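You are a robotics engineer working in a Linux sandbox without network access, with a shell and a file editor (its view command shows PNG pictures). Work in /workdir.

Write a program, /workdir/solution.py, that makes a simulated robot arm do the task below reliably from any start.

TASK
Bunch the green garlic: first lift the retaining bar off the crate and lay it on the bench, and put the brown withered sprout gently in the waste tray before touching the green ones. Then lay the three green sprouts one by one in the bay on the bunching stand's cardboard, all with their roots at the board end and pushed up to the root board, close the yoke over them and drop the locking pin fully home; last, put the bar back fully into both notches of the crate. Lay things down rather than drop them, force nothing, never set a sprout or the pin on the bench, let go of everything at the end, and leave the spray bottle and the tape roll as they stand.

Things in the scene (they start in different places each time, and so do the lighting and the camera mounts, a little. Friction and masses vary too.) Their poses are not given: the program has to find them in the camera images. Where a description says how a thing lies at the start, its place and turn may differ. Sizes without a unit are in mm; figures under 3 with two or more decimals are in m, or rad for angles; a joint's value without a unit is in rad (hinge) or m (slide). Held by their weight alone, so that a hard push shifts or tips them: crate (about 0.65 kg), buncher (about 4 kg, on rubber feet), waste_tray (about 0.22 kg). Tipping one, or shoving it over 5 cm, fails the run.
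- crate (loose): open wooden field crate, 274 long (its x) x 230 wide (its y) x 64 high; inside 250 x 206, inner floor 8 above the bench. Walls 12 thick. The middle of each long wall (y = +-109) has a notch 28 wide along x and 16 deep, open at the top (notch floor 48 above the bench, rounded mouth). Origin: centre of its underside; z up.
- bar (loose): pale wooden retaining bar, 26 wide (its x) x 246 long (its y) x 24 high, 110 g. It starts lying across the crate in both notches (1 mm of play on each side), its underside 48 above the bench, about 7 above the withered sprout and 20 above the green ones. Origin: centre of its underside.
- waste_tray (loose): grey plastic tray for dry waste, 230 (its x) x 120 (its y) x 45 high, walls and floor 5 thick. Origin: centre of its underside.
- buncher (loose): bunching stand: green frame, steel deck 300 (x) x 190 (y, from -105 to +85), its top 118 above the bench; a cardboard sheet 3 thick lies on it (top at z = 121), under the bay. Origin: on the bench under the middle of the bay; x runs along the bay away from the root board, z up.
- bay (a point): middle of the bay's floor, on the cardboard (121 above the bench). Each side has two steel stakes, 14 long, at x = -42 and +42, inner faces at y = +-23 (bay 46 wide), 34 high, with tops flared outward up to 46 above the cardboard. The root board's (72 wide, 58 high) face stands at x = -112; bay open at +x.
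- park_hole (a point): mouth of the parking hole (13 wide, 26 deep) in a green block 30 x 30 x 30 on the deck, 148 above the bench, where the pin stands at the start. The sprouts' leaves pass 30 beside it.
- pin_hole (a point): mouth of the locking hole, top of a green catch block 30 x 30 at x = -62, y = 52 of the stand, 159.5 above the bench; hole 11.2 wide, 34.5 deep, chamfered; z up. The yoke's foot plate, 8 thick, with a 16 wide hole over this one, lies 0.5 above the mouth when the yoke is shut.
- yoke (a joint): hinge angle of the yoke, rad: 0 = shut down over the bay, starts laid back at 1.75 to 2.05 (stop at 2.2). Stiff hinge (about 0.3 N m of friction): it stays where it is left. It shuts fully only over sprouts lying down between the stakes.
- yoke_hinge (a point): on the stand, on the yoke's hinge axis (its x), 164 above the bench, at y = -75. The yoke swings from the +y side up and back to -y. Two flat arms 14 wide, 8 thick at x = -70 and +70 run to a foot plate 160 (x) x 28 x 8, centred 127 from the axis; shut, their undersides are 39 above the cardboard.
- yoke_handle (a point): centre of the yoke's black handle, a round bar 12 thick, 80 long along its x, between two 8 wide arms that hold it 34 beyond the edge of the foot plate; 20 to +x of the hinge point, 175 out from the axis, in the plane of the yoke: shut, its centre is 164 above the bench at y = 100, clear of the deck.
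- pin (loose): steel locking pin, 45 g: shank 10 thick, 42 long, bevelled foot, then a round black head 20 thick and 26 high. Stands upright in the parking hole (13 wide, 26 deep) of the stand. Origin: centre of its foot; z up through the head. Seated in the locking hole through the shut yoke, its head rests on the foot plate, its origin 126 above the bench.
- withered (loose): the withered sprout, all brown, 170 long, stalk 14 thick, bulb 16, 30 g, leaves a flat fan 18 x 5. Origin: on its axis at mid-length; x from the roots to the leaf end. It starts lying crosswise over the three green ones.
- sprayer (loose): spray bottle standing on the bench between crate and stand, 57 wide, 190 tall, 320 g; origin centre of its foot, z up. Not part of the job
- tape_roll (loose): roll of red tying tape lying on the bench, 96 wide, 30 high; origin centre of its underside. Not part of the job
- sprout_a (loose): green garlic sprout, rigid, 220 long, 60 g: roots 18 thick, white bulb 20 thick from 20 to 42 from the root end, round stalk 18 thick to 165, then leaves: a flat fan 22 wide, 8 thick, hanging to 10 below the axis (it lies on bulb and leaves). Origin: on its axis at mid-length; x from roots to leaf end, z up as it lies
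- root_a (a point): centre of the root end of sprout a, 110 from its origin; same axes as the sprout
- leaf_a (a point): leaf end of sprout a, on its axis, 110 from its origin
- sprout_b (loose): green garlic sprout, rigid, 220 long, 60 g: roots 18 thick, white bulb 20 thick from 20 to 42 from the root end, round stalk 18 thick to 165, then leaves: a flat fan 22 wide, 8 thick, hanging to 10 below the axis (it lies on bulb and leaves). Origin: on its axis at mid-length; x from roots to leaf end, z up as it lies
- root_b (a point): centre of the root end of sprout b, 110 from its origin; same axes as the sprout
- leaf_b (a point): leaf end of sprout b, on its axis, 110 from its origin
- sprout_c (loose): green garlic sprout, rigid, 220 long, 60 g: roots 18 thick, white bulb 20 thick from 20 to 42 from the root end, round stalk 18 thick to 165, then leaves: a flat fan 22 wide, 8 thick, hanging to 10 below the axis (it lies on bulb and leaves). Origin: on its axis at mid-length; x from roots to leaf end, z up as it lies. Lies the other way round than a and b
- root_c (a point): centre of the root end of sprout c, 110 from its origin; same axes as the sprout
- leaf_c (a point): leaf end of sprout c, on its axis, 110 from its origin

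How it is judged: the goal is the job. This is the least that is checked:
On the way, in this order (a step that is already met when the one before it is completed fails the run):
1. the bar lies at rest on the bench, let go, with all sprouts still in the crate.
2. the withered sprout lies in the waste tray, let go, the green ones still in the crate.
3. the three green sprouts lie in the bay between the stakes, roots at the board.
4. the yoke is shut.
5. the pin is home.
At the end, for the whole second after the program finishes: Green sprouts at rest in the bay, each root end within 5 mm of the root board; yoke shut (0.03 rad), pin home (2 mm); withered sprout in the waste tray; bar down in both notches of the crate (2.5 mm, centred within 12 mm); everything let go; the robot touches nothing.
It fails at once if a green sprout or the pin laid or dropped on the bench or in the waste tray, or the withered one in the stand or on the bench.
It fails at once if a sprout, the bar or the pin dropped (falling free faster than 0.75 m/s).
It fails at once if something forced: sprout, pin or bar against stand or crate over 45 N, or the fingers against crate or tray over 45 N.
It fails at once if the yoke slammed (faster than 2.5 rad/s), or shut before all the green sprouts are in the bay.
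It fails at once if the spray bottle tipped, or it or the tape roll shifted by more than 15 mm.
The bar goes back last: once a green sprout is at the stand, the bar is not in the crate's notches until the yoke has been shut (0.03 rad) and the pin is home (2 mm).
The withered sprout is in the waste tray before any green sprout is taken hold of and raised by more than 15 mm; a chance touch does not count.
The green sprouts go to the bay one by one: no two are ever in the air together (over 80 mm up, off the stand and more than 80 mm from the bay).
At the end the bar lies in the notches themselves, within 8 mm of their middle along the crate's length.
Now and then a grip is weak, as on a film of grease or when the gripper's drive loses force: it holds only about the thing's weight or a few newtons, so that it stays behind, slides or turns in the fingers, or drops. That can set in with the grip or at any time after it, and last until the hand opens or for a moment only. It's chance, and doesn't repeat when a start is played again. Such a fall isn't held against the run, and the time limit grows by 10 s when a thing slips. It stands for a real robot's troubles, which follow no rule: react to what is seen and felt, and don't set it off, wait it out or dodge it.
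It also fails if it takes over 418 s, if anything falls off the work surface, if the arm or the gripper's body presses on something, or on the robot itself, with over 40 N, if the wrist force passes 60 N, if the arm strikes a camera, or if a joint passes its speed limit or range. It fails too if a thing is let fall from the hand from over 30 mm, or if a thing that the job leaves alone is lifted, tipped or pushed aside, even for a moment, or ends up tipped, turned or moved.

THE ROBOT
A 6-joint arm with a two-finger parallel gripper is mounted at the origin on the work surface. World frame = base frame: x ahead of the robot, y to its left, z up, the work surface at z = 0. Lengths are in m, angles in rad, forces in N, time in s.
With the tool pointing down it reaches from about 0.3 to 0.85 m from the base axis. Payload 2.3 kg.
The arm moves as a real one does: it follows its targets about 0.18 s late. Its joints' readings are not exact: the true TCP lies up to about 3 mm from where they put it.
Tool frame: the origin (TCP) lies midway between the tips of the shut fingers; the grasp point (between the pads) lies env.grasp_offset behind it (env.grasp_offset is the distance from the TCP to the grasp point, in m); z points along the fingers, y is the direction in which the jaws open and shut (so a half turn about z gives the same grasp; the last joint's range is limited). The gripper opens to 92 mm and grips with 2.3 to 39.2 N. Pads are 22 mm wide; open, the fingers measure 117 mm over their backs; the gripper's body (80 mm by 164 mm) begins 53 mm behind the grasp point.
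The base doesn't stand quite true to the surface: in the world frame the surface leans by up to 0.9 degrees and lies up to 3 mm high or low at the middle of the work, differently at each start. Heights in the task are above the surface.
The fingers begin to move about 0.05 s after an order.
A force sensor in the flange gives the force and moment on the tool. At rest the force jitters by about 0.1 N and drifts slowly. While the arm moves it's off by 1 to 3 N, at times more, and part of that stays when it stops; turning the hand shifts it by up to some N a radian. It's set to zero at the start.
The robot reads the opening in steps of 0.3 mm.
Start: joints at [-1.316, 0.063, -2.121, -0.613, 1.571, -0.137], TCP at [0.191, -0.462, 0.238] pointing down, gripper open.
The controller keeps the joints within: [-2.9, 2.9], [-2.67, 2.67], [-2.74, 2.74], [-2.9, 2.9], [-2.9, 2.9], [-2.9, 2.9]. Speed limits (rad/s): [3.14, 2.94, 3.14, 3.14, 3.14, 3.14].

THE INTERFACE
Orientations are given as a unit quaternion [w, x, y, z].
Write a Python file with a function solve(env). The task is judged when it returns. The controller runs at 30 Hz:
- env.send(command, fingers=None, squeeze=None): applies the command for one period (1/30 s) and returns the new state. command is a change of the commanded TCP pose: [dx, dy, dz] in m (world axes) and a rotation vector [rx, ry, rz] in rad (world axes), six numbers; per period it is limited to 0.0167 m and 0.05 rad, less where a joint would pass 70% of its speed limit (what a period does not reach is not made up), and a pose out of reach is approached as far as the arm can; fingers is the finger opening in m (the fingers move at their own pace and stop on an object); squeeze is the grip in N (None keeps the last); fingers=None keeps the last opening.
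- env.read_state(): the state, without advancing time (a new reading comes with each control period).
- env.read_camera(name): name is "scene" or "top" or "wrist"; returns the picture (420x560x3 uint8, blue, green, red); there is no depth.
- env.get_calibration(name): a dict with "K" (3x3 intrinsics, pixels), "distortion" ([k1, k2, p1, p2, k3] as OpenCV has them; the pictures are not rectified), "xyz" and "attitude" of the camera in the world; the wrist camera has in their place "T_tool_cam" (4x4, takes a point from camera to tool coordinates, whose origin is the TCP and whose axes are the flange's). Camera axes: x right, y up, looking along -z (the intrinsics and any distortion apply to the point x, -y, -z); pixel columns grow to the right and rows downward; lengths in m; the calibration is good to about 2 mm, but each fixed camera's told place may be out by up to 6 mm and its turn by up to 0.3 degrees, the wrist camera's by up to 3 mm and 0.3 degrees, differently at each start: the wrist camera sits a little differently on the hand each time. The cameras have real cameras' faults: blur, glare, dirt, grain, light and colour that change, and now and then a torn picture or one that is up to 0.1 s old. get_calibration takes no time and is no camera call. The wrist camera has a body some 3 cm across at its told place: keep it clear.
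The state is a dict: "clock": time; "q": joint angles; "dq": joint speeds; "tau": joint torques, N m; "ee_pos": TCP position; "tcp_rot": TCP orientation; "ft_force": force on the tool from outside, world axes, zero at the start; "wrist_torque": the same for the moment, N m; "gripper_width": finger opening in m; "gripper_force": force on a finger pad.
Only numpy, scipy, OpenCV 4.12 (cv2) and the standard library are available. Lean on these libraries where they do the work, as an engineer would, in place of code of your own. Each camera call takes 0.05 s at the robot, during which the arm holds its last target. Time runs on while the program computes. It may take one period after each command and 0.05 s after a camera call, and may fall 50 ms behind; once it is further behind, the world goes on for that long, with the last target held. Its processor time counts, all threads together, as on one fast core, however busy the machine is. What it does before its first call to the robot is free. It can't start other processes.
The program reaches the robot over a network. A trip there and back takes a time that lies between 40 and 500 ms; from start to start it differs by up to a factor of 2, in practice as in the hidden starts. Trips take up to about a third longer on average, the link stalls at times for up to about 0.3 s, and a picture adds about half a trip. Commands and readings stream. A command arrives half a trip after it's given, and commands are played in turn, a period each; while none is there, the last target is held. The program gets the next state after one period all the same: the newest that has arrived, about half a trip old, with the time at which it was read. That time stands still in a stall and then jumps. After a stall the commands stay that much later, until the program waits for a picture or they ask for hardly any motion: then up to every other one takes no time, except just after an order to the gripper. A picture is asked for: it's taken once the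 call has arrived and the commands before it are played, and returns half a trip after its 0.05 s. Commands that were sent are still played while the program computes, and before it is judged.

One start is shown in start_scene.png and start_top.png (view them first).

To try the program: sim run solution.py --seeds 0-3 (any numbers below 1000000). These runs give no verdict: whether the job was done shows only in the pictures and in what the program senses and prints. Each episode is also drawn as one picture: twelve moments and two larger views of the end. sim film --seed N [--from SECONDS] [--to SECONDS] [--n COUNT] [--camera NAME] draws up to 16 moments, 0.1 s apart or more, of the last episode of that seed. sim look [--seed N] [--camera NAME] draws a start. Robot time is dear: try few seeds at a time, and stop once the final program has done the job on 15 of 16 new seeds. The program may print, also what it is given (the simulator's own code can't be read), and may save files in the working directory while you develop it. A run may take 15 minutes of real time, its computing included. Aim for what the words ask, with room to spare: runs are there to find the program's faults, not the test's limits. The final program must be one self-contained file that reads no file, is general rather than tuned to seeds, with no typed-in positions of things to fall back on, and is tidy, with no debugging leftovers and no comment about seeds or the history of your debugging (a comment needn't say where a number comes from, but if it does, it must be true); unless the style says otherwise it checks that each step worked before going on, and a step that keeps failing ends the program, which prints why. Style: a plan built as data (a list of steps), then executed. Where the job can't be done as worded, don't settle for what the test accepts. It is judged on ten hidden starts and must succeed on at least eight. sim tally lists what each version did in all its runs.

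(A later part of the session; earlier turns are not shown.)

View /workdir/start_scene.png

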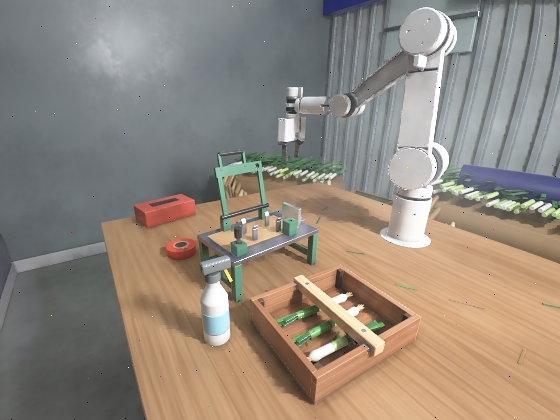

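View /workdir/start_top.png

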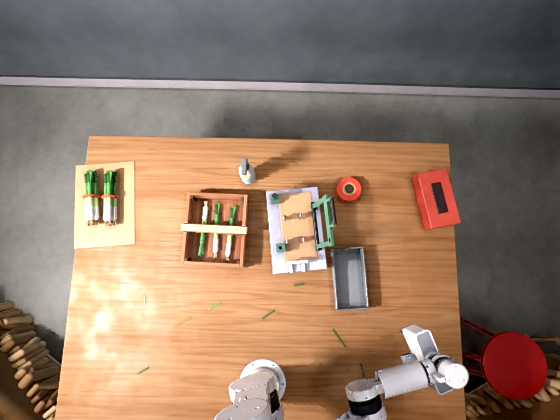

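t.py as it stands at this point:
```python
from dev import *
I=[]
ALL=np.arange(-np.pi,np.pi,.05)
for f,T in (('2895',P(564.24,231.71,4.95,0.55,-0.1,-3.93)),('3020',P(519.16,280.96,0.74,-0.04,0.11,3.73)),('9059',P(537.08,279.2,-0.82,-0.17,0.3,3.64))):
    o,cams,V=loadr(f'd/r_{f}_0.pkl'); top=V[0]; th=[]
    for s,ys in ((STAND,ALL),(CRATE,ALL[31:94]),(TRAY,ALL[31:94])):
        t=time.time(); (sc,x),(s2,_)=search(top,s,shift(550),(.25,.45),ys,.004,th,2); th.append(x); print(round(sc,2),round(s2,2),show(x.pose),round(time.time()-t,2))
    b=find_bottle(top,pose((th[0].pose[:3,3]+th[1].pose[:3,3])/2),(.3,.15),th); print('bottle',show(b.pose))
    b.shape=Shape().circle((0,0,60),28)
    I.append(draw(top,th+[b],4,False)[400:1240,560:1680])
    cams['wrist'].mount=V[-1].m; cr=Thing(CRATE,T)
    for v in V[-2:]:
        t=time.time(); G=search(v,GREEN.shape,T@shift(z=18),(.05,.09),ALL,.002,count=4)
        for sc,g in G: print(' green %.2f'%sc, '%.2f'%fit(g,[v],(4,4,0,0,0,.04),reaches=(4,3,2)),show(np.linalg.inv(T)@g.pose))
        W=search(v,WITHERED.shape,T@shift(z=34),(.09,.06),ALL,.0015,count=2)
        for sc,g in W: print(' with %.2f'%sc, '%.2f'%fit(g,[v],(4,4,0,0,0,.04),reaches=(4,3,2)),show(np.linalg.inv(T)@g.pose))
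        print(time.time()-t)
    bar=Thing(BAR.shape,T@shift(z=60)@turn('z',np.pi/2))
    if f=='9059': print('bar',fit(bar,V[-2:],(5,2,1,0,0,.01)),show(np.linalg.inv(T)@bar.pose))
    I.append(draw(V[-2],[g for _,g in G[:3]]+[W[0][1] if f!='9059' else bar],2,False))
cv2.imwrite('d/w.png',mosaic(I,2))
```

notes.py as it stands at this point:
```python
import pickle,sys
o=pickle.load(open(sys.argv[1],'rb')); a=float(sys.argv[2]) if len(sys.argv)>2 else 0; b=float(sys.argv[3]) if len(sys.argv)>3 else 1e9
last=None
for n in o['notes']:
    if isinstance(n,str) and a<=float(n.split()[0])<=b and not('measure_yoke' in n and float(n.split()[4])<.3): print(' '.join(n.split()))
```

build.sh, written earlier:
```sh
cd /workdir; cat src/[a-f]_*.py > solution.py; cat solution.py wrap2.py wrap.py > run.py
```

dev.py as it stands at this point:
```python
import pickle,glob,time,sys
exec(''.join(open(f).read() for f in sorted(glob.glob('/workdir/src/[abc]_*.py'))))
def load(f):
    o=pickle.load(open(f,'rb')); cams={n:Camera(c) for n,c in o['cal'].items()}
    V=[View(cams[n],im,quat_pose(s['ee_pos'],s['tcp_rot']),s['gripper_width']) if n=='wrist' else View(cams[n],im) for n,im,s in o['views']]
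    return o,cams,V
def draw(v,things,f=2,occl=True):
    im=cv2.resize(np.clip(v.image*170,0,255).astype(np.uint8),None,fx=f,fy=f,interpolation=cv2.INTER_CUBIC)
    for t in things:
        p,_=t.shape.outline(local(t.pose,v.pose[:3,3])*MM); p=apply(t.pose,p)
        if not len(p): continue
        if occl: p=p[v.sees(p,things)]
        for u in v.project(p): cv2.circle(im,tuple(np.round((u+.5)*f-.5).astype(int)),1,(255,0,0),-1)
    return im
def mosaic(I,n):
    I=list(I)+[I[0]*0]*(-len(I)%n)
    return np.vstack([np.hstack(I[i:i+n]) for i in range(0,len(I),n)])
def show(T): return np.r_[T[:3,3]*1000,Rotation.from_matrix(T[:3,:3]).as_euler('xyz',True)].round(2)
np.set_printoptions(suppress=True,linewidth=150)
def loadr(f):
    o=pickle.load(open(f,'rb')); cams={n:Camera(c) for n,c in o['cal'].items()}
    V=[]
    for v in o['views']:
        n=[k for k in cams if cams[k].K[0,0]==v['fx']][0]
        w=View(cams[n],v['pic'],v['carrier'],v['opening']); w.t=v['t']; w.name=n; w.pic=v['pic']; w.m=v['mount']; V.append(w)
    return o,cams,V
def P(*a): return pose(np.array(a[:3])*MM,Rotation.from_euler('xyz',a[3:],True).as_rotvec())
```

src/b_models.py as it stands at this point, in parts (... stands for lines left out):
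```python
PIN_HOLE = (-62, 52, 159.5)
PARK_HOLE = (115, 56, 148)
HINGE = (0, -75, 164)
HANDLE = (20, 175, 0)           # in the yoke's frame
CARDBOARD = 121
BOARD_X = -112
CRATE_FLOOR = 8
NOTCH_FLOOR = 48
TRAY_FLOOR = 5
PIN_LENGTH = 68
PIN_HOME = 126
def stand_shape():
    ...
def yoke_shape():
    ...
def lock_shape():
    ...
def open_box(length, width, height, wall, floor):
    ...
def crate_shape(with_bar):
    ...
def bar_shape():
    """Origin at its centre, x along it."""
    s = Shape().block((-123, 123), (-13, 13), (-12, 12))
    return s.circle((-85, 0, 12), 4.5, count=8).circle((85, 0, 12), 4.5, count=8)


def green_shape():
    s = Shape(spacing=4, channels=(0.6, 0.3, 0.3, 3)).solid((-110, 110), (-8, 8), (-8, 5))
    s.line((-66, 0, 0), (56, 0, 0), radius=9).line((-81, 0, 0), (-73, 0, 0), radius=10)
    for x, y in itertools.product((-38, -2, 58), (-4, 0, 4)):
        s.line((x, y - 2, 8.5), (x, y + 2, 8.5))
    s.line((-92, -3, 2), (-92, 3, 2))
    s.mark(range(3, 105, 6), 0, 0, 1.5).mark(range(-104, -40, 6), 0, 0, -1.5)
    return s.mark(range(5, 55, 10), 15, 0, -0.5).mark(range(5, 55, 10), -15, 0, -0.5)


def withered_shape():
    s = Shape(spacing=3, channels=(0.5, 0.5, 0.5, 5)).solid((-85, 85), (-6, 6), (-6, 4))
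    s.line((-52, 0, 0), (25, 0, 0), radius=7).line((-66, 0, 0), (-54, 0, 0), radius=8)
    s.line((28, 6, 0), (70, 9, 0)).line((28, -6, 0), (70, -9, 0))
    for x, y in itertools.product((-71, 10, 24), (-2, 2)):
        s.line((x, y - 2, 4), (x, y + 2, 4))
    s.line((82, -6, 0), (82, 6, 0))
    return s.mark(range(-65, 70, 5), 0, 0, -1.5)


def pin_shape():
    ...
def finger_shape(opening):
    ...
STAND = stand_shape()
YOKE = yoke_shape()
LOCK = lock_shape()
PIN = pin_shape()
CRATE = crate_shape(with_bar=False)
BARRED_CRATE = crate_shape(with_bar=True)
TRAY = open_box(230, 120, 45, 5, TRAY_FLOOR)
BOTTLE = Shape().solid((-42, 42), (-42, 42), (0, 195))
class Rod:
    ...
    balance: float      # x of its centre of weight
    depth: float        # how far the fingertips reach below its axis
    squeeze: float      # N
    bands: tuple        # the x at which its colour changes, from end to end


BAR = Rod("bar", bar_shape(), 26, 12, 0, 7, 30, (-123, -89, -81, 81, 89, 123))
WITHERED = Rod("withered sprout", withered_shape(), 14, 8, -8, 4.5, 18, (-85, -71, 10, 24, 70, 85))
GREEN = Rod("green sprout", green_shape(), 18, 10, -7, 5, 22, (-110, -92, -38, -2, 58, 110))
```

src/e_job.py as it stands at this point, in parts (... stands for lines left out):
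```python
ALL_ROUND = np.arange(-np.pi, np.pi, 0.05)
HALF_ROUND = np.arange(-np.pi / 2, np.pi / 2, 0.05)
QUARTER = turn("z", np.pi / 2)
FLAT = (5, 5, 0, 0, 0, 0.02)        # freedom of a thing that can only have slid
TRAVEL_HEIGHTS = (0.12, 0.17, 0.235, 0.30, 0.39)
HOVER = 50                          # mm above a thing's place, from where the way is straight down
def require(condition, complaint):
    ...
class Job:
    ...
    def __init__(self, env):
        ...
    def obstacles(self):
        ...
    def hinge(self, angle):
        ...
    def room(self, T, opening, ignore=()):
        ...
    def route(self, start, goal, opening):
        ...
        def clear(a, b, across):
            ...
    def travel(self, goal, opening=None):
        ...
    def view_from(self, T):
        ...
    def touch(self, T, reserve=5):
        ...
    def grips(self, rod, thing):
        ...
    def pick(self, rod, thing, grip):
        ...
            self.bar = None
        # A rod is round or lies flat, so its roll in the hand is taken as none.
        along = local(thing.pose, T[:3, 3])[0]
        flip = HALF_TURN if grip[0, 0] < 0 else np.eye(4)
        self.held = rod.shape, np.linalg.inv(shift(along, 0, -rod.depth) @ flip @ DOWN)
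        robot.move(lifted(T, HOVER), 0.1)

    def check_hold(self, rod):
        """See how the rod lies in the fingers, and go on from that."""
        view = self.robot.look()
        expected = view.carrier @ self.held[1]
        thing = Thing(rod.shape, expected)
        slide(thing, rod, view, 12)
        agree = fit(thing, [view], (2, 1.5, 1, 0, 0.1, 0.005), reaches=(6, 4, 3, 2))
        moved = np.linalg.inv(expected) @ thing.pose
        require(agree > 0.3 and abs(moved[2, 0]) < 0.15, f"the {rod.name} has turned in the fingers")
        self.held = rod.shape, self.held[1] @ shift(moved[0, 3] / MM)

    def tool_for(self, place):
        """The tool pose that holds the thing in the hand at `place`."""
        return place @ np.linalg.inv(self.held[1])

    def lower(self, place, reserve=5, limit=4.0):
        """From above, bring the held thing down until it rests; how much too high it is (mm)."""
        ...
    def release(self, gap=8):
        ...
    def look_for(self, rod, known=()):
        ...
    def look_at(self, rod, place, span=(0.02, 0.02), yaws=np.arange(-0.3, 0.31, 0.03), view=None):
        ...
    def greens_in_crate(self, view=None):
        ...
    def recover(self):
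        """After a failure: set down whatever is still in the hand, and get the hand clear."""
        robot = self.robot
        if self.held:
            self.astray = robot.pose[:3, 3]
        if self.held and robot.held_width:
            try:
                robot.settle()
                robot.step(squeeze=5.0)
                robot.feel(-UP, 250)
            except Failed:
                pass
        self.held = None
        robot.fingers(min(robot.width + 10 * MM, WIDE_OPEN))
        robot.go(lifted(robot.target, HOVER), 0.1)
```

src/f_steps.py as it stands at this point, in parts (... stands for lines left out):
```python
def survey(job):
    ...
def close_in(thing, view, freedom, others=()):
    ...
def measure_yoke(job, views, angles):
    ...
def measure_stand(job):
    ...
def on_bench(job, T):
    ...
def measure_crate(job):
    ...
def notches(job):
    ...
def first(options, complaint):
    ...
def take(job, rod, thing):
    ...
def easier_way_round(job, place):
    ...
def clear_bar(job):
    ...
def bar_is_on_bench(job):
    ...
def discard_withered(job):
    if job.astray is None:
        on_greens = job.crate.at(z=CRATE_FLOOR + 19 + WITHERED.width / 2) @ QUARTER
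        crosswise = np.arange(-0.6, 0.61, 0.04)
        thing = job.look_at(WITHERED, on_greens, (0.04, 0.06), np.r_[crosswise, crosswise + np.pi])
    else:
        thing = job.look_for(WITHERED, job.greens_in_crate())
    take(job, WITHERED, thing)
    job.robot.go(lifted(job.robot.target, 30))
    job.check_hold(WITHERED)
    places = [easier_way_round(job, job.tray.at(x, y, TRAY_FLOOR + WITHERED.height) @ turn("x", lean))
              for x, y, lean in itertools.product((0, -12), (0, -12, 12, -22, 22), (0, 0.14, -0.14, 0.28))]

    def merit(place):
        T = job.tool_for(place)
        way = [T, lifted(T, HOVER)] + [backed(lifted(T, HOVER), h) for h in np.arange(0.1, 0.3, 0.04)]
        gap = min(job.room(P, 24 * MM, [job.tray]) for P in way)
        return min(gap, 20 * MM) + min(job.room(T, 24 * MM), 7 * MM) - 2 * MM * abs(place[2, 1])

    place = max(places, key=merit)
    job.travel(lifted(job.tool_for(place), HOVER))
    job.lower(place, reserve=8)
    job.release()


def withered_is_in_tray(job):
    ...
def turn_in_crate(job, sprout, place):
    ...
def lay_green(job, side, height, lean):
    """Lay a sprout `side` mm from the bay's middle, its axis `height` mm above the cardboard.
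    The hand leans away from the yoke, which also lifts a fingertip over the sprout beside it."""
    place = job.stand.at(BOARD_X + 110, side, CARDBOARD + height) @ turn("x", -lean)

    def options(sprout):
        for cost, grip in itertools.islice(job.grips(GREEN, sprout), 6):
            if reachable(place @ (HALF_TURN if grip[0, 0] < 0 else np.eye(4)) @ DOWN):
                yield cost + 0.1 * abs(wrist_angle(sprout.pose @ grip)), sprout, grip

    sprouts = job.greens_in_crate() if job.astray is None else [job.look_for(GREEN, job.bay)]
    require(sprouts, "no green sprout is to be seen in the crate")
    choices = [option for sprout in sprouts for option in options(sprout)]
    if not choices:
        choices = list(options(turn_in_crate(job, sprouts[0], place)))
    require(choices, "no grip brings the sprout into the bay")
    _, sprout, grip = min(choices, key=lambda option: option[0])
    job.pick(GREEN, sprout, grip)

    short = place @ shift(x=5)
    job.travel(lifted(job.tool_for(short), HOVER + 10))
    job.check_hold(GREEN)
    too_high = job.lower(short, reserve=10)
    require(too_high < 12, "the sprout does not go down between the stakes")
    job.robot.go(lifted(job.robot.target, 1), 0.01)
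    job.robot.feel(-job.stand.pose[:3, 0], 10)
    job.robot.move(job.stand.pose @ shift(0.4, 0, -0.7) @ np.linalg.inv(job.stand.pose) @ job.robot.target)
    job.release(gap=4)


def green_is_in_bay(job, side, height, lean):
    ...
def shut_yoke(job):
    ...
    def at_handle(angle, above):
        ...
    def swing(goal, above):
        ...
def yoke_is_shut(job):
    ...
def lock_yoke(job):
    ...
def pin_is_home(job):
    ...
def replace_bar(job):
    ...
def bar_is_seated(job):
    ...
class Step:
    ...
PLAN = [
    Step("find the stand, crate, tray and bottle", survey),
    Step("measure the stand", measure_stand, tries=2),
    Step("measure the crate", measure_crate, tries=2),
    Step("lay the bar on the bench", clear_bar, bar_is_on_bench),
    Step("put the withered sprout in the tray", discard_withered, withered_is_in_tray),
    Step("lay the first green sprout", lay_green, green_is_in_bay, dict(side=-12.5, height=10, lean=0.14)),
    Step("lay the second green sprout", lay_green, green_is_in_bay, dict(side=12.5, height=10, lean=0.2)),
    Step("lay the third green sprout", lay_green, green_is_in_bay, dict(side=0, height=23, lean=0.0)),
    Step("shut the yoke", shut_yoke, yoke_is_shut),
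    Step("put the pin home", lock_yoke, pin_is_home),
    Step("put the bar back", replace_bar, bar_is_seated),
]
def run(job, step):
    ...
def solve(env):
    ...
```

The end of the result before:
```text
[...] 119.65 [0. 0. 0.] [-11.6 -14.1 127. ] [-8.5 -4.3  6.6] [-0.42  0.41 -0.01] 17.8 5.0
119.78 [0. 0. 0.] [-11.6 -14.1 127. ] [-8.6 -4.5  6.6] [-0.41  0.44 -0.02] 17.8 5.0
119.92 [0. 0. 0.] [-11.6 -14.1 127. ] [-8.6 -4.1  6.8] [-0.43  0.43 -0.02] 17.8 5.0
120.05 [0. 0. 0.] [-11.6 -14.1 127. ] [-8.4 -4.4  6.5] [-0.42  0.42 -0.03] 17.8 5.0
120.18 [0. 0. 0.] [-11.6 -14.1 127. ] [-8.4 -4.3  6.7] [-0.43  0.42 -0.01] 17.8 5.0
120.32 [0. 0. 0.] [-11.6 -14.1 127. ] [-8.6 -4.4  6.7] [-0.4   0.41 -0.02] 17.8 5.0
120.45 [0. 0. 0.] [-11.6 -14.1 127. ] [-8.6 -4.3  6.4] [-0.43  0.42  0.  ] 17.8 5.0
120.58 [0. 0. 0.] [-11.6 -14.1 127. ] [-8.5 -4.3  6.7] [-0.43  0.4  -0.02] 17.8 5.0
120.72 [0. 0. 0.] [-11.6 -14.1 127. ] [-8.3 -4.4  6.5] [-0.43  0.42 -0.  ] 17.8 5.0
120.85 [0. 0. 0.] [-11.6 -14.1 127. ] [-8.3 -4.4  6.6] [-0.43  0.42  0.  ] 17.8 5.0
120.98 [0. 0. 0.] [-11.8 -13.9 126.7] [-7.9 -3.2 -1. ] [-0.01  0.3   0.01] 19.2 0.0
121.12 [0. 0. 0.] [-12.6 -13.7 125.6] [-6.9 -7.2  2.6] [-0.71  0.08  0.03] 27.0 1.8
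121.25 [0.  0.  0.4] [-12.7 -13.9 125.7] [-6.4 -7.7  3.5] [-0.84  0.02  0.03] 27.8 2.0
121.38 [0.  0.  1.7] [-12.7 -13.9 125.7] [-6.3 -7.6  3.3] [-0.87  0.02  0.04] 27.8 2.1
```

```bash
cd /workdir; cat > t.py <<'E'
from dev import *
o,cams,V=loadr('d/r_6180_0.pkl')
I=[]
for t,rod in ((52.5,BAR),(73.7,WITHERED),(109.9,GREEN)):
    v=min(V,key=lambda v:abs(v.t-t)); v.camera.mount=v.m
    T=v.carrier@np.linalg.inv(shift(rod.balance,0,-rod.depth)@turn('x',np.pi))
    th=Thing(rod.shape,T); I.append(draw(v,[th],3)[:1050,540:1140])
    h=cv2.resize(np.clip(v.image[...,3]*300+100,0,255).astype(np.uint8),None,fx=3,fy=3)
    if rod is GREEN: I.append(cv2.cvtColor(h,8)[:1050,540:1140])
    print(fit(th,[v],(2,1.5,1,0,.1,.005),reaches=(6,4,3,2)),show(np.linalg.inv(T)@th.pose))
cv2.imwrite('d/w.png',mosaic(I,4))
E
python3 t.py
```

View /workdir/d/w.png

```text
0.9090909090909091 [-0.48  0.13 -0.36  0.    2.67  0.01]
0.42 [-1.    0.21  0.08  0.   -5.46 -0.01]
0.5277777777777778 [ 0.07  0.51 -0.42  0.    5.04  0.01]
Traceback (most recent call last):
  File "/workdir/t.py", line 11, in <module>
    cv2.imwrite('d/w.png',mosaic(I,4))
                          ~~~~~~^^^^^
  File "/workdir/dev.py", line 17, in mosaic
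    return np.vstack([np.hstack(I[i:i+n]) for i in range(0,len(I),n)])
                      ~~~~~~~~~^^^^^^^^^^
ValueError: all the input array dimensions except for the concatenation axis must match exactly, but along dimension 2, the array at index 0 has size 4 and the array at index 3 has size 3
```

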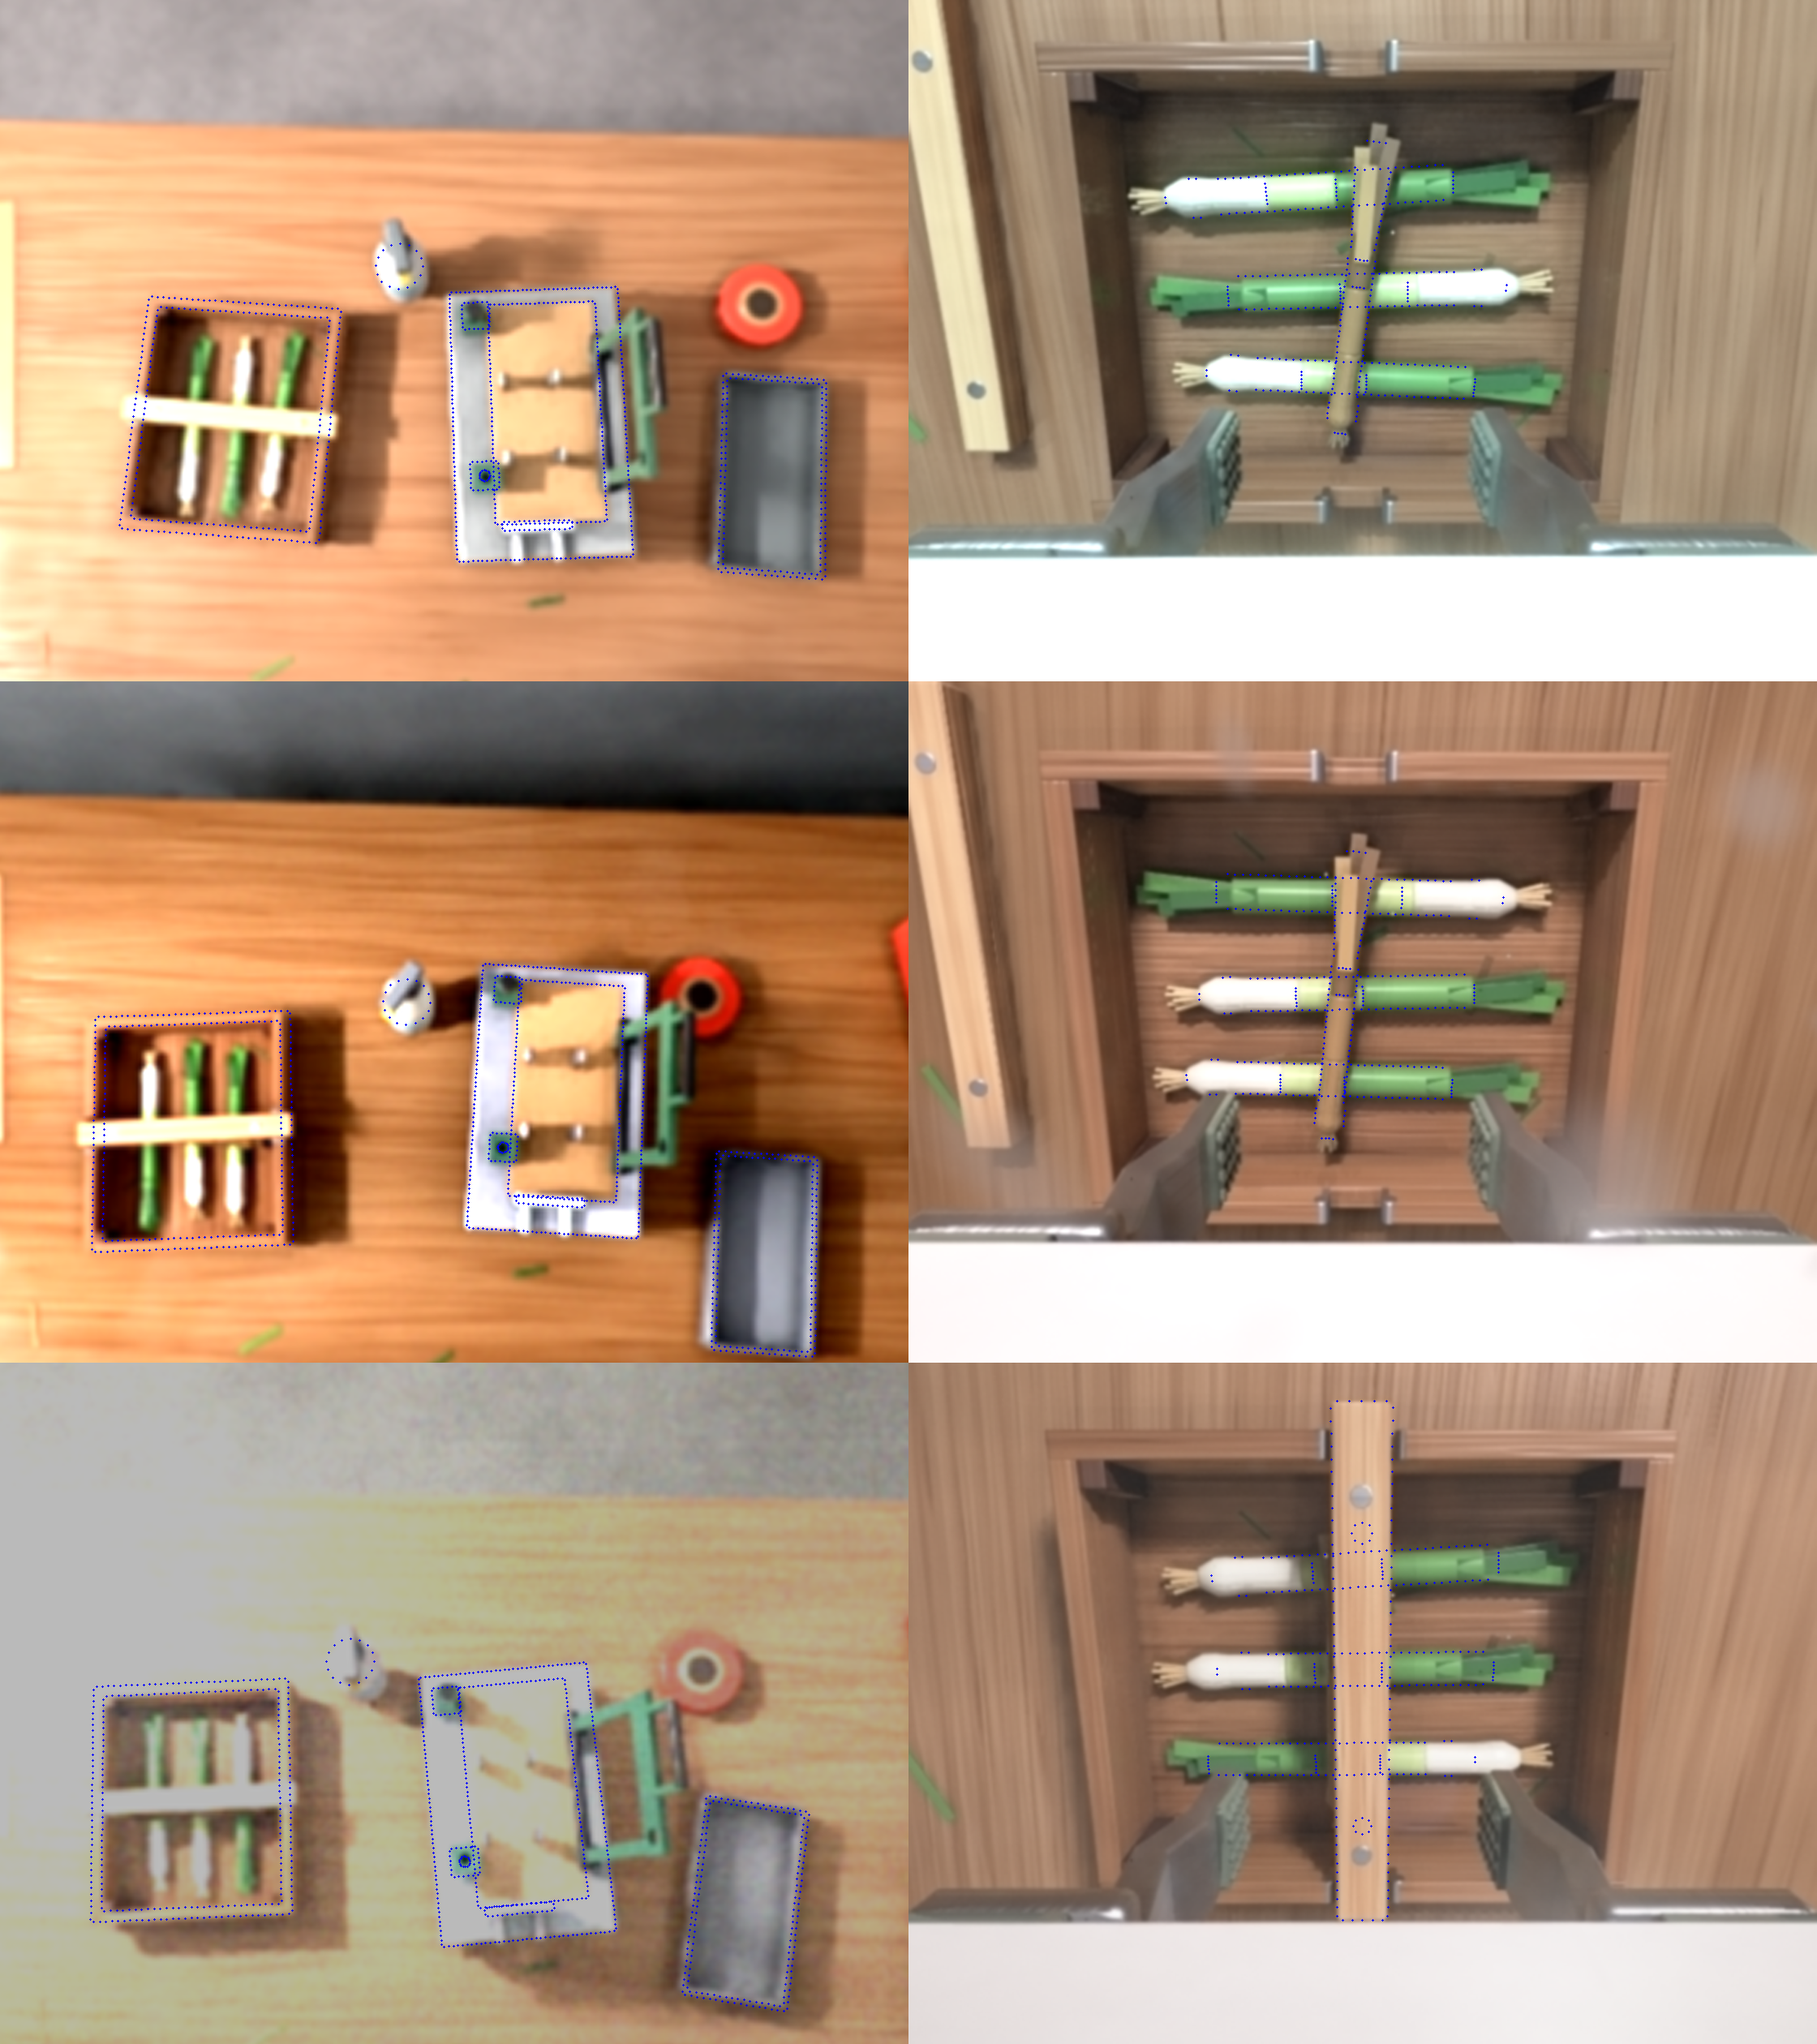

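```bash
cd /workdir; sed -i 's/np.clip(v.image\*170/np.clip(v.image[...,:3]*170/' dev.py; python3 t.py
```

View /workdir/d/w.png

```text
0.9090909090909091 [-0.48  0.13 -0.36  0.    2.67  0.01]
0.42 [-1.    0.21  0.08  0.   -5.46 -0.01]
0.5277777777777778 [ 0.07  0.51 -0.42  0.    5.04  0.01]
```

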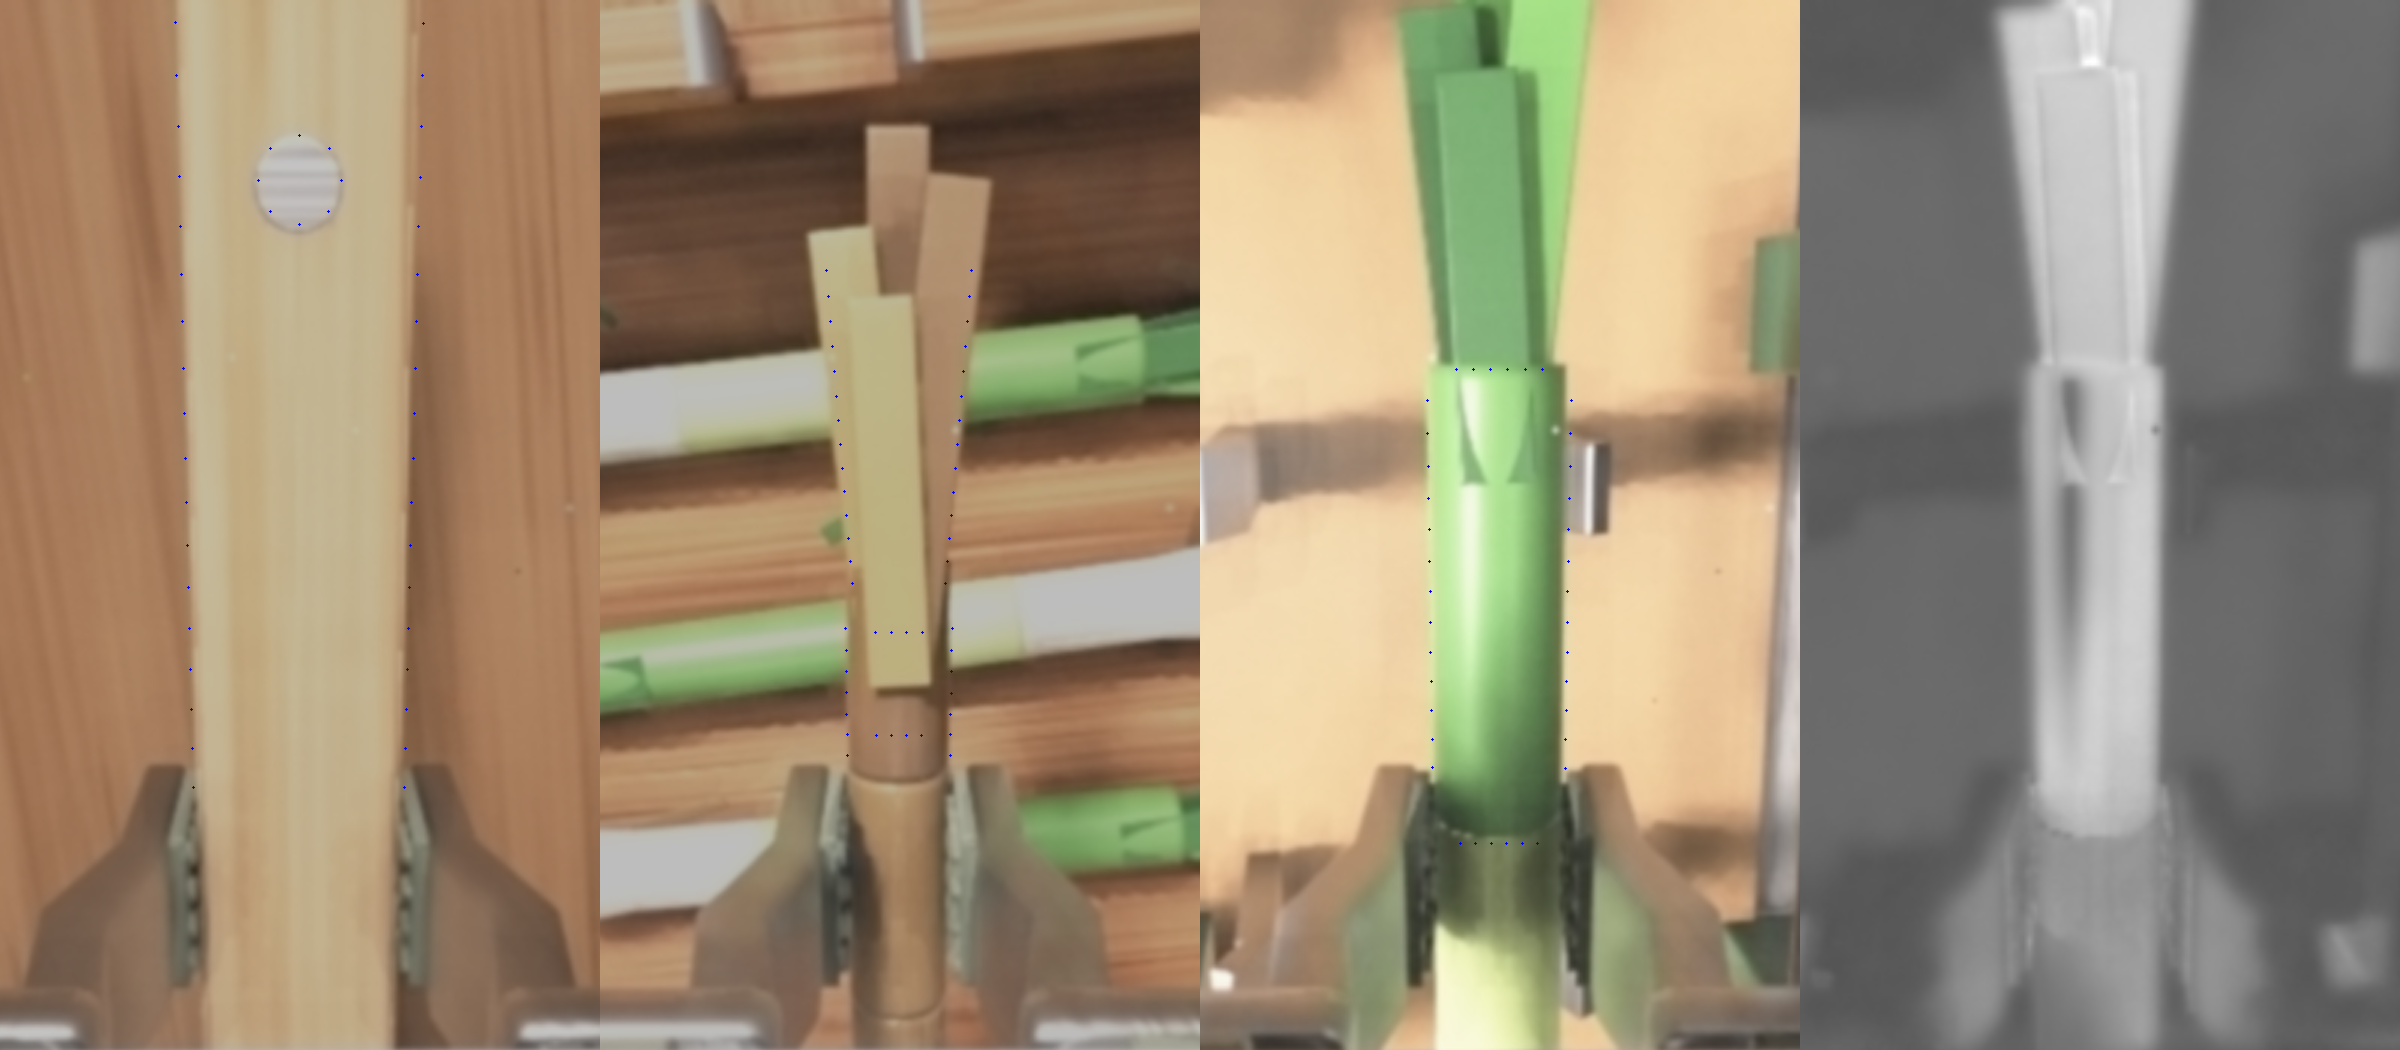

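```bash
cd /workdir; python3 - <<'E'
s=open('src/b_models.py').read()
s=s.replace("s.line((-66, 0, 0), (56, 0, 0), radius=9)","s.line((-66, 0, 0), (-2, 0, 0), radius=9).line((-2, 0, 0), (56, 0, 0), radius=8.5)\n    s")
s=s.replace("(-71, 10, 24)","(-72, 3, 16.5, 64)").replace("(-85, -71, 10, 24, 70, 85)","(-85, -72, 3, 16.5, 64, 85)")
s=s.replace("s.line((-52, 0, 0), (25, 0, 0), radius=7)","s.line((-52, 0, 0), (25, 0, 0), radius=6.7)")
s=s.replace("s.line((28, 6, 0), (70, 9, 0)).line((28, -6, 0), (70, -9, 0))","s.line((32, 6.3, 0), (70, 11, 0)).line((32, -6.3, 0), (76, -10, 0))")
s=s.replace("s.line((82, -6, 0), (82, 6, 0))","s.line((84, -3, 0), (84, 3, 0))")
s=s.replace("block((-123, 123), (-13, 13), (-12, 12))","solid((-123, 123), (-12.5, 12.5), (-12, 11))\n    s.rectangle((-123, 123), (-12.8, 12.8), 11)").replace("12), 4.5, count=8)","12), 5, count=8)")
open('src/b_models.py','w').write(s)
s=open('src/e_job.py').read()
a=s.index('    def check_hold'); b=s.index('    def tool_for')
s=s[:a]+'''    def check_hold(self, rod):
        """See that the rod still lies across the fingers; a small turn is undone by laying it down."""
        view = self.robot.look()
        expected = view.carrier @ self.held[1]
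        things = [Thing(rod.shape, expected @ turn("y", pitch)) for pitch in (0, 0.2, -0.2)]
        require(any(fit(thing, [view], (2, 1.5, 2, 0, 0.1, 0.005)) > 0.3 for thing in things),
                f"the {rod.name} has turned in the fingers")

'''+s[b:]
s=s.replace("robot.feel(-UP, 250)","robot.feel(-UP, 100)")
open('src/e_job.py','w').write(s)
s=open('src/f_steps.py').read()
s=s.replace("short = place @ shift(x=5)","short = place @ shift(x=7)").replace("[:3, 0], 10)","[:3, 0], 13)")
s=s.replace('''    job.robot.go(lifted(job.robot.target, 30))
    job.check_hold(WITHERED)
''','').replace('''    job.lower(place, reserve=8)''','''    job.check_hold(WITHERED)
    job.lower(place, reserve=6)''')
open('src/f_steps.py','w').write(s)
E
sh build.sh; (cat run.py; echo 'PLAN[:]=PLAN[:5]+[Step(s.name,s.action,s.check,s.arguments,2) for s in PLAN[5:]]') > run2.py;  sim run run2.py --seeds 0-0; python3 notes.py $(ls -t d/r_*|head -1) 45
```

```text
seed 0: ran (290.93 s, 4.19 s of it while the program computed)
  peaks (forces smoothed over 0.04 s; joint_speed as a share of its limit): {'wrist_N': 25.11, 'joint_speed': 0.47}
  printed:
       5.0 s  done: find the stand, crate, tray and bottle
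      28.9 s  done: measure the stand
      43.5 s  done: measure the crate
      61.1 s  done: lay the bar on the bench
      89.7 s  done: put the withered sprout in the tray
     123.4 s  done: lay the first green sprout
     134.5 s  lay the second green sprout, try 1: it slipped out of the fingers
     171.4 s  done: lay the second green sprout
     207.1 s  done: lay the third green sprout
     230.4 s  done: shut the yoke
     261.2 s  done: put the pin home
     289.2 s  done: put the bar back
    The job is done.
    LOG d/r_6180_1.pkl
seed 0 drawn, picture: /workdir/pics/film_9_0.png
1 run
47.6 feel pick False went 4.3 of 4.0 stand [ 18.9 326. 53.5] crate [-0.2 -3. 53. ]
48.1 close 25.9 q6 -1.17 est -1.18
52.5 fit <genexpr> bar 0.91 [324.9 269.5 67.1 -0. -0.1 83.3] d [ 0. 0.1 -0.5 0. 0.3 0. ]
57.0 feel lower True went 7.5 of 11.0 stand [-178.4 383.6 5.3] crate [-204.4 20.4 4.8]
61.1 search bar [0.62, 0.19]
61.1 refine look_at bar 0.94 [325.2 269.7 17.4 -0.1 -0.4 83.2] d [-0.1 0.4 -0. 0. 0. -0. ]
61.1 refine look_at bar 0.14 [344.8 250.1 17.3 -0.2 -0.4 94.4] d [-20.5 0.9 0. 0. 0. -0.9]
64.3 search wit [0.4, 0.25]
64.3 refine look_at withered sprout 0.78 [530.6 226.4 39.6 -0. -0.3 77. ] d [0. 0.3 0. 0. 0. 0.6]
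64.3 refine look_at withered sprout 0.44 [544.8 237.4 39.7 0. 0.3 -98.5] d [11.3 0.5 0. 0. 0. -1.7]
69.9 feel pick False went 4.4 of 4.0 stand [ 21.8 322.1 30. ] crate [ 3.3 -6.4 29.5]
70.5 close 13.6 q6 -1.07 est -1.07
79.7 fit <genexpr> wit 0.78 [ 452.3 -332.6 65.8 8.3 -2. -9.2] d [-0.4 0.4 0.8 0. -2. -0.1]
84.2 feel lower True went 7.1 of 10.0 stand [ -90.1 -223.2 7.8] crate [ -14.8 -562.7 7.5]
89.7 search wit [0.26, 0.17]
89.7 refine look_at withered sprout 0.52 [ 453. -333.5 14.9 0.3 -0. -8.2] d [ 0.6 -0.7 -0. 0. 0. 0.6]
89.7 refine look_at withered sprout 0.41 [ 442.9 -342. 14.9 0.3 -0. -8.3] d [ 5.4 -0. 0. 0. 0. 0.5]
95.1 search green [0.77, 0.72, 0.72]
95.1 refine greens_in_crate green sprout 0.82 [533.2 276.5 23.9 0.3 -0. -6. ] d [ 1. -0.4 -0. -0. 0. 0.3]
95.1 refine greens_in_crate green sprout 0.73 [524.8 172.9 23.3 0.3 -0. -7.7] d [0.7 1.7 0. 0. 0. 1.4]
95.1 refine greens_in_crate green sprout 0.77 [519.8 224.7 23.6 -0.3 0.1 175.4] d [ 0.2 -0.5 0. 0. 0. -0.7]
101.2 feel pick False went 4.3 of 4.0 stand [ 8.7 277.9 13.5] crate [ -2.2 -52.2 13. ]
101.8 close 17.5 q6 0.33 est 0.33
107.5 fit <genexpr> green 0.89 [ 529.5 -116.9 193.2 -7.7 1.8 2.8] d [ 0.3 0.1 -1. 0. 1.9 0. ]
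113.5 feel lower True went 13.3 of 14.0 stand [ -1.6 -13.4 123.1] crate [ 36.9 -340.9 122.7]
119.1 feel lay_green False went 12.8 of 13.0 stand [-15. -13.2 124.1] crate [ 23.7 -343. 123.7]
123.4 refine green_is_in_bay green sprout 0.90 [ 521.6 -117.2 134.2 0.3 -0.1 3.4] d [-0.6 0.1 0. 0. 0. 0.4]
127.3 search green [0.78, 0.73, 0.5]
127.3 refine greens_in_crate green sprout 0.82 [533.3 276.6 23.9 0.3 -0. -5.9] d [ 1. -0.4 -0. 0. 0. 0.3]
127.3 refine greens_in_crate green sprout 0.83 [519.8 224.8 23.6 -0.3 0.1 175.3] d [ 0.2 -0.6 0. 0. 0. -0.8]
133.2 feel pick False went 4.4 of 4.0 stand [ 22.4 380.7 13.5] crate [-6. 51.5 13. ]
133.8 close 17.5 q6 0.47 est 0.47
142.7 search green [0.83, 0.82, 0.59, 0.56, 0.51, 0.51]
142.7 refine look_for green sprout 0.72 [533. 277.7 24.3 0. -1. -6. ] d [ 0. 0.1 4.7 0. -1. -0.7]
142.7 refine look_for green sprout 0.67 [519. 225.3 22.6 -0. 0.4 175.1] d [-0.8 -1.8 3. -0. 0.4 -0.1]
142.7 refine look_for green sprout 0.46 [535.2 268.5 18.9 -0.4 -9.6 7.7] d [-3.6 3.1 -0.7 -0.4 -9.6 4.4]
142.7 refine look_for green sprout 0.31 [520.6 214.1 30.1 -0. -1.5 168.7] d [ 6.8 -1. 10.5 -0. -1.5 2.1]
142.7 refine look_for green sprout 0.26 [ 514.7 236.3 13.8 -0. -0.5 -169.7] d [ 0.2 -0.7 -5.8 -0. -0.5 4.6]
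142.7 refine look_for green sprout 0.39 [635.9 262.9 42.8 -0. -1.9 168.4] d [ 0.5 -6.3 23.2 -0. -1.9 1.7]
142.7 search green [0.84, 0.8, 0.56, 0.52, 0.52, 0.5]
142.7 refine look_for green sprout 0.68 [535. 278.3 32.6 -0. -11.4 -5. ] d [ -3.8 -2.7 -22.9 -0. -11.4 0.3]
142.7 refine look_for green sprout 0.66 [519. 225.3 23.3 0. -0.2 175.2] d [ 4.6 4.7 -32.2 0. -0.2 -0.1]
142.7 refine look_for green sprout 0.37 [532.3 274. 71.6 -0.8 25.1 0.1] d [-15.3 6.3 16. -0.8 25.1 -3.3]
142.7 refine look_for green sprout 0.26 [ 510. 235. 24. 0.1 2.3 -167.1] d [ 5.6 6. -31.6 0.1 2.3 7.2]
142.7 refine look_for green sprout 0.27 [528.8 214.9 39.1 -0.3 -11.6 166.3] d [ 3.2 3.8 -16.5 -0.3 -11.6 2.6]
142.7 refine look_for green sprout 0.35 [533.9 288. 18.4 0.1 5.5 -14.3] d [ 2.2 -4.1 -37.2 0.1 5.5 2.4]
142.7 search green [0.76, 0.75, 0.58, 0.56, 0.48, 0.48]
142.7 refine look_for green sprout 0.51 [546.6 285.4 117.1 -0. -2.7 -5.1] d [ -3.9 -4.6 -27.5 -0. -2.7 0.2]
142.7 refine look_for green sprout 0.47 [518.1 251.1 149.5 0.1 -5.2 172.8] d [21.1 -1.8 5. 0.1 -5.2 -2.4]
142.7 refine look_for green sprout 0.21 [643. 78.3 143.5 -0.1 -2.5 -81.4] d [ 1.2 -1. -1.1 -0.1 -2.5 4.1]
142.7 refine look_for green sprout 0.28 [565.2 276.7 117.6 0.1 5.1 7.7] d [ 5.1 -1.4 -27. 0.1 5.1 1.5]
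142.7 refine look_for green sprout 0.26 [ 565.3 256.2 148.4 -0. -6.2 -173.6] d [ 0.7 0.3 3.8 -0. -6.2 0.6]
142.7 refine look_for green sprout 0.27 [497.2 241.5 125.6 -0. -0.9 162.9] d [ 14.8 2.8 -19. -0. -0.9 4.9]
150.7 feel pick False went 4.4 of 4.0 stand [ 22.2 381.8 13.8] crate [-6.4 52.5 13.3]
151.2 close 17.5 q6 0.48 est 0.48
157.2 fit <genexpr> green 0.83 [528.3 -92.1 193. -11.2 1.7 2.6] d [ 0.3 0.1 -1.4 0. 1.8 0. ]
162.3 feel lower True went 9.3 of 14.0 stand [ -1.5 11.4 127.2] crate [ 32.9 -316.5 126.8]
166.9 feel lay_green True went 7.9 of 13.0 stand [-10.2 11.6 129. ] crate [ 24.3 -317.7 128.6]
171.4 refine green_is_in_bay green sprout 0.88 [520.5 -93.1 134.3 0.3 -0.1 3.5] d [-0.5 -0.8 -0. 0. 0. 0.5]
175.4 search green [0.74, 0.49, 0.4]
175.4 refine greens_in_crate green sprout 0.85 [519.8 224.7 23.6 -0.3 0.1 175.3] d [ 0.2 -0.6 0. 0. 0. -0.8]
181.1 feel pick False went 4.3 of 4.0 stand [ 20.2 327.7 13.5] crate [ 0.7 -1.2 13. ]
181.6 close 17.5 q6 0.36 est 0.36
189.1 fit <genexpr> green 0.65 [ 528.7 -104.5 207. 0.3 -0.3 3. ] d [ 0.2 0.1 -0.3 -0. -0.2 0. ]
194.2 feel lower True went 9.3 of 14.0 stand [ -1.6 -0.4 140. ] crate [ 34.8 -328.1 139.6]
200.1 feel lay_green True went 8.2 of 13.0 stand [-10.2 -0.1 141.9] crate [ 26.3 -329.3 141.5]
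207.1 refine green_is_in_bay green sprout 0.78 [ 521.3 -105.1 147.2 0.3 -0.1 3.2] d [-0.3 -0.3 -0. 0. 0. 0.3]
226.9 feel shut_yoke True went 13.5 of 22.0 stand [ 20.2 99.5 169.2] crate [ 39.4 -225.9 168.7]
230.4 fit measure_yoke yoke 0.73 [ 527.5 -179.8 166.8 -0.3 -0.1 3. ] d [-0. -0. 0. -0.6 0. -0. ]
230.4 fit measure_yoke yoke 0.73 [ 527.5 -179.8 166.8 -0.3 -0.1 3. ] d [-0. 0. -0. -5.1 0. 0. ]
230.4 fit measure_yoke yoke 0.41 [ 527.5 -179.8 166.8 6.6 -0.1 3. ] d [-0. 0. 0. -2.9 0. 0. ]
230.4 fit measure_yoke yoke 0.34 [ 527.5 -179.8 166.8 14.8 -0.1 3. ] d [-0. -0. 0. 0.8 0. -0. ]
230.4 fit measure_yoke yoke 0.34 [ 527.5 -179.8 166.8 15.3 -0.1 3. ] d [ 0. 0. 0. -3.4 0. 0. ]
230.4 fit measure_yoke yoke 0.32 [ 527.5 -179.8 166.8 26.8 -0.1 3. ] d [-0. -0. 0. -1. 0. 0.]
230.4 fit measure_yoke yoke 0.32 [ 527.5 -179.8 166.8 46.6 -0.1 3. ] d [-0. -0. 0. 0.5 0. -0. ]
230.4 fit measure_yoke yoke 0.37 [ 527.5 -179.8 166.8 54.8 -0.1 3. ] d [-0. 0. 0. -0.5 0. 0. ]
233.5 fit lock_yoke pin 0.63 [635.7 -43.4 125.7 1. 0.2 3. ] d [ 0.1 -0.7 0. 0.7 0.2 0. ]
237.4 close 18.3 q6 -0.23 est -0.23
242.9 fit lock_yoke pin 0.53 [436.5 -56.9 184.8 0.3 0.8 3. ] d [-0.4 0.5 -0. -0. 0.9 -0. ]
242.9 fit lock_yoke lock 0.96 [459.4 -56.7 162.9 0.3 -0.1 3. ] d [ 0.4 -0.6 0. 0. 0. 0. ]
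248.4 feel lock_yoke False went 12.3 of 12.0 stand [-62.1 50.8 199.4] crate [ -33.5 -287.8 199.1]
254.4 feel lock_yoke False went 23.0 of 23.0 stand [-62.2 50.7 176.4] crate [ -33.6 -288. 176.1]
260.4 feel touch True went 5.0 of 10.0 stand [-61.6 51.9 194.4] crate [ -33.2 -286.7 194. ]
264.1 search crate [0.35]
264.1 fit close_in crate 0.71 [526.1 225.5 5.6 0.3 -0. -6.7] d [-0.1 -0.1 0. 0. 0. -0. ]
267.3 search bar [0.63, 0.19]
267.3 refine look_at bar 0.92 [325.2 269.7 17.4 -0.1 -0.4 83.3] d [0. 0. 0. 0. 0. 0.]
267.3 refine look_at bar 0.10 [341.2 249.4 17.3 -0.2 -0.4 92.7] d [-19.8 1.8 0. 0. 0. -0.9]
273.1 feel pick False went 4.3 of 4.0 stand [-178.9 383.6 5.3] crate [-204.8 20.4 4.8]
273.6 close 25.9 q6 -0.93 est -0.93
277.6 fit <genexpr> bar 0.89 [525.8 225.4 115.1 -0. -0.7 83.3] d [ 0.2 0.1 -0.5 -0. -0.3 0. ]
285.2 feel lower True went 19.3 of 23.0 stand [ 19.8 329. 53.6] crate [ 0.3 0.2 53.1]
289.2 fit bar_is_seated crate 0.72 [526.1 225.5 5.6 0.3 -0. -6.7] d [-0. 0. 0. -0. 0. 0.]
289.2 search bar [0.62, 0.2]
289.2 refine look_at bar 0.87 [525.7 225. 65.6 -0. -0.3 83.3] d [-0.2 0.3 0. 0. 0. 0. ]
289.2 refine look_at bar 0.11 [546.1 241.4 65.7 0. -0.3 76.4] d [20. 0.8 -0. 0. 0. -0. ]
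```

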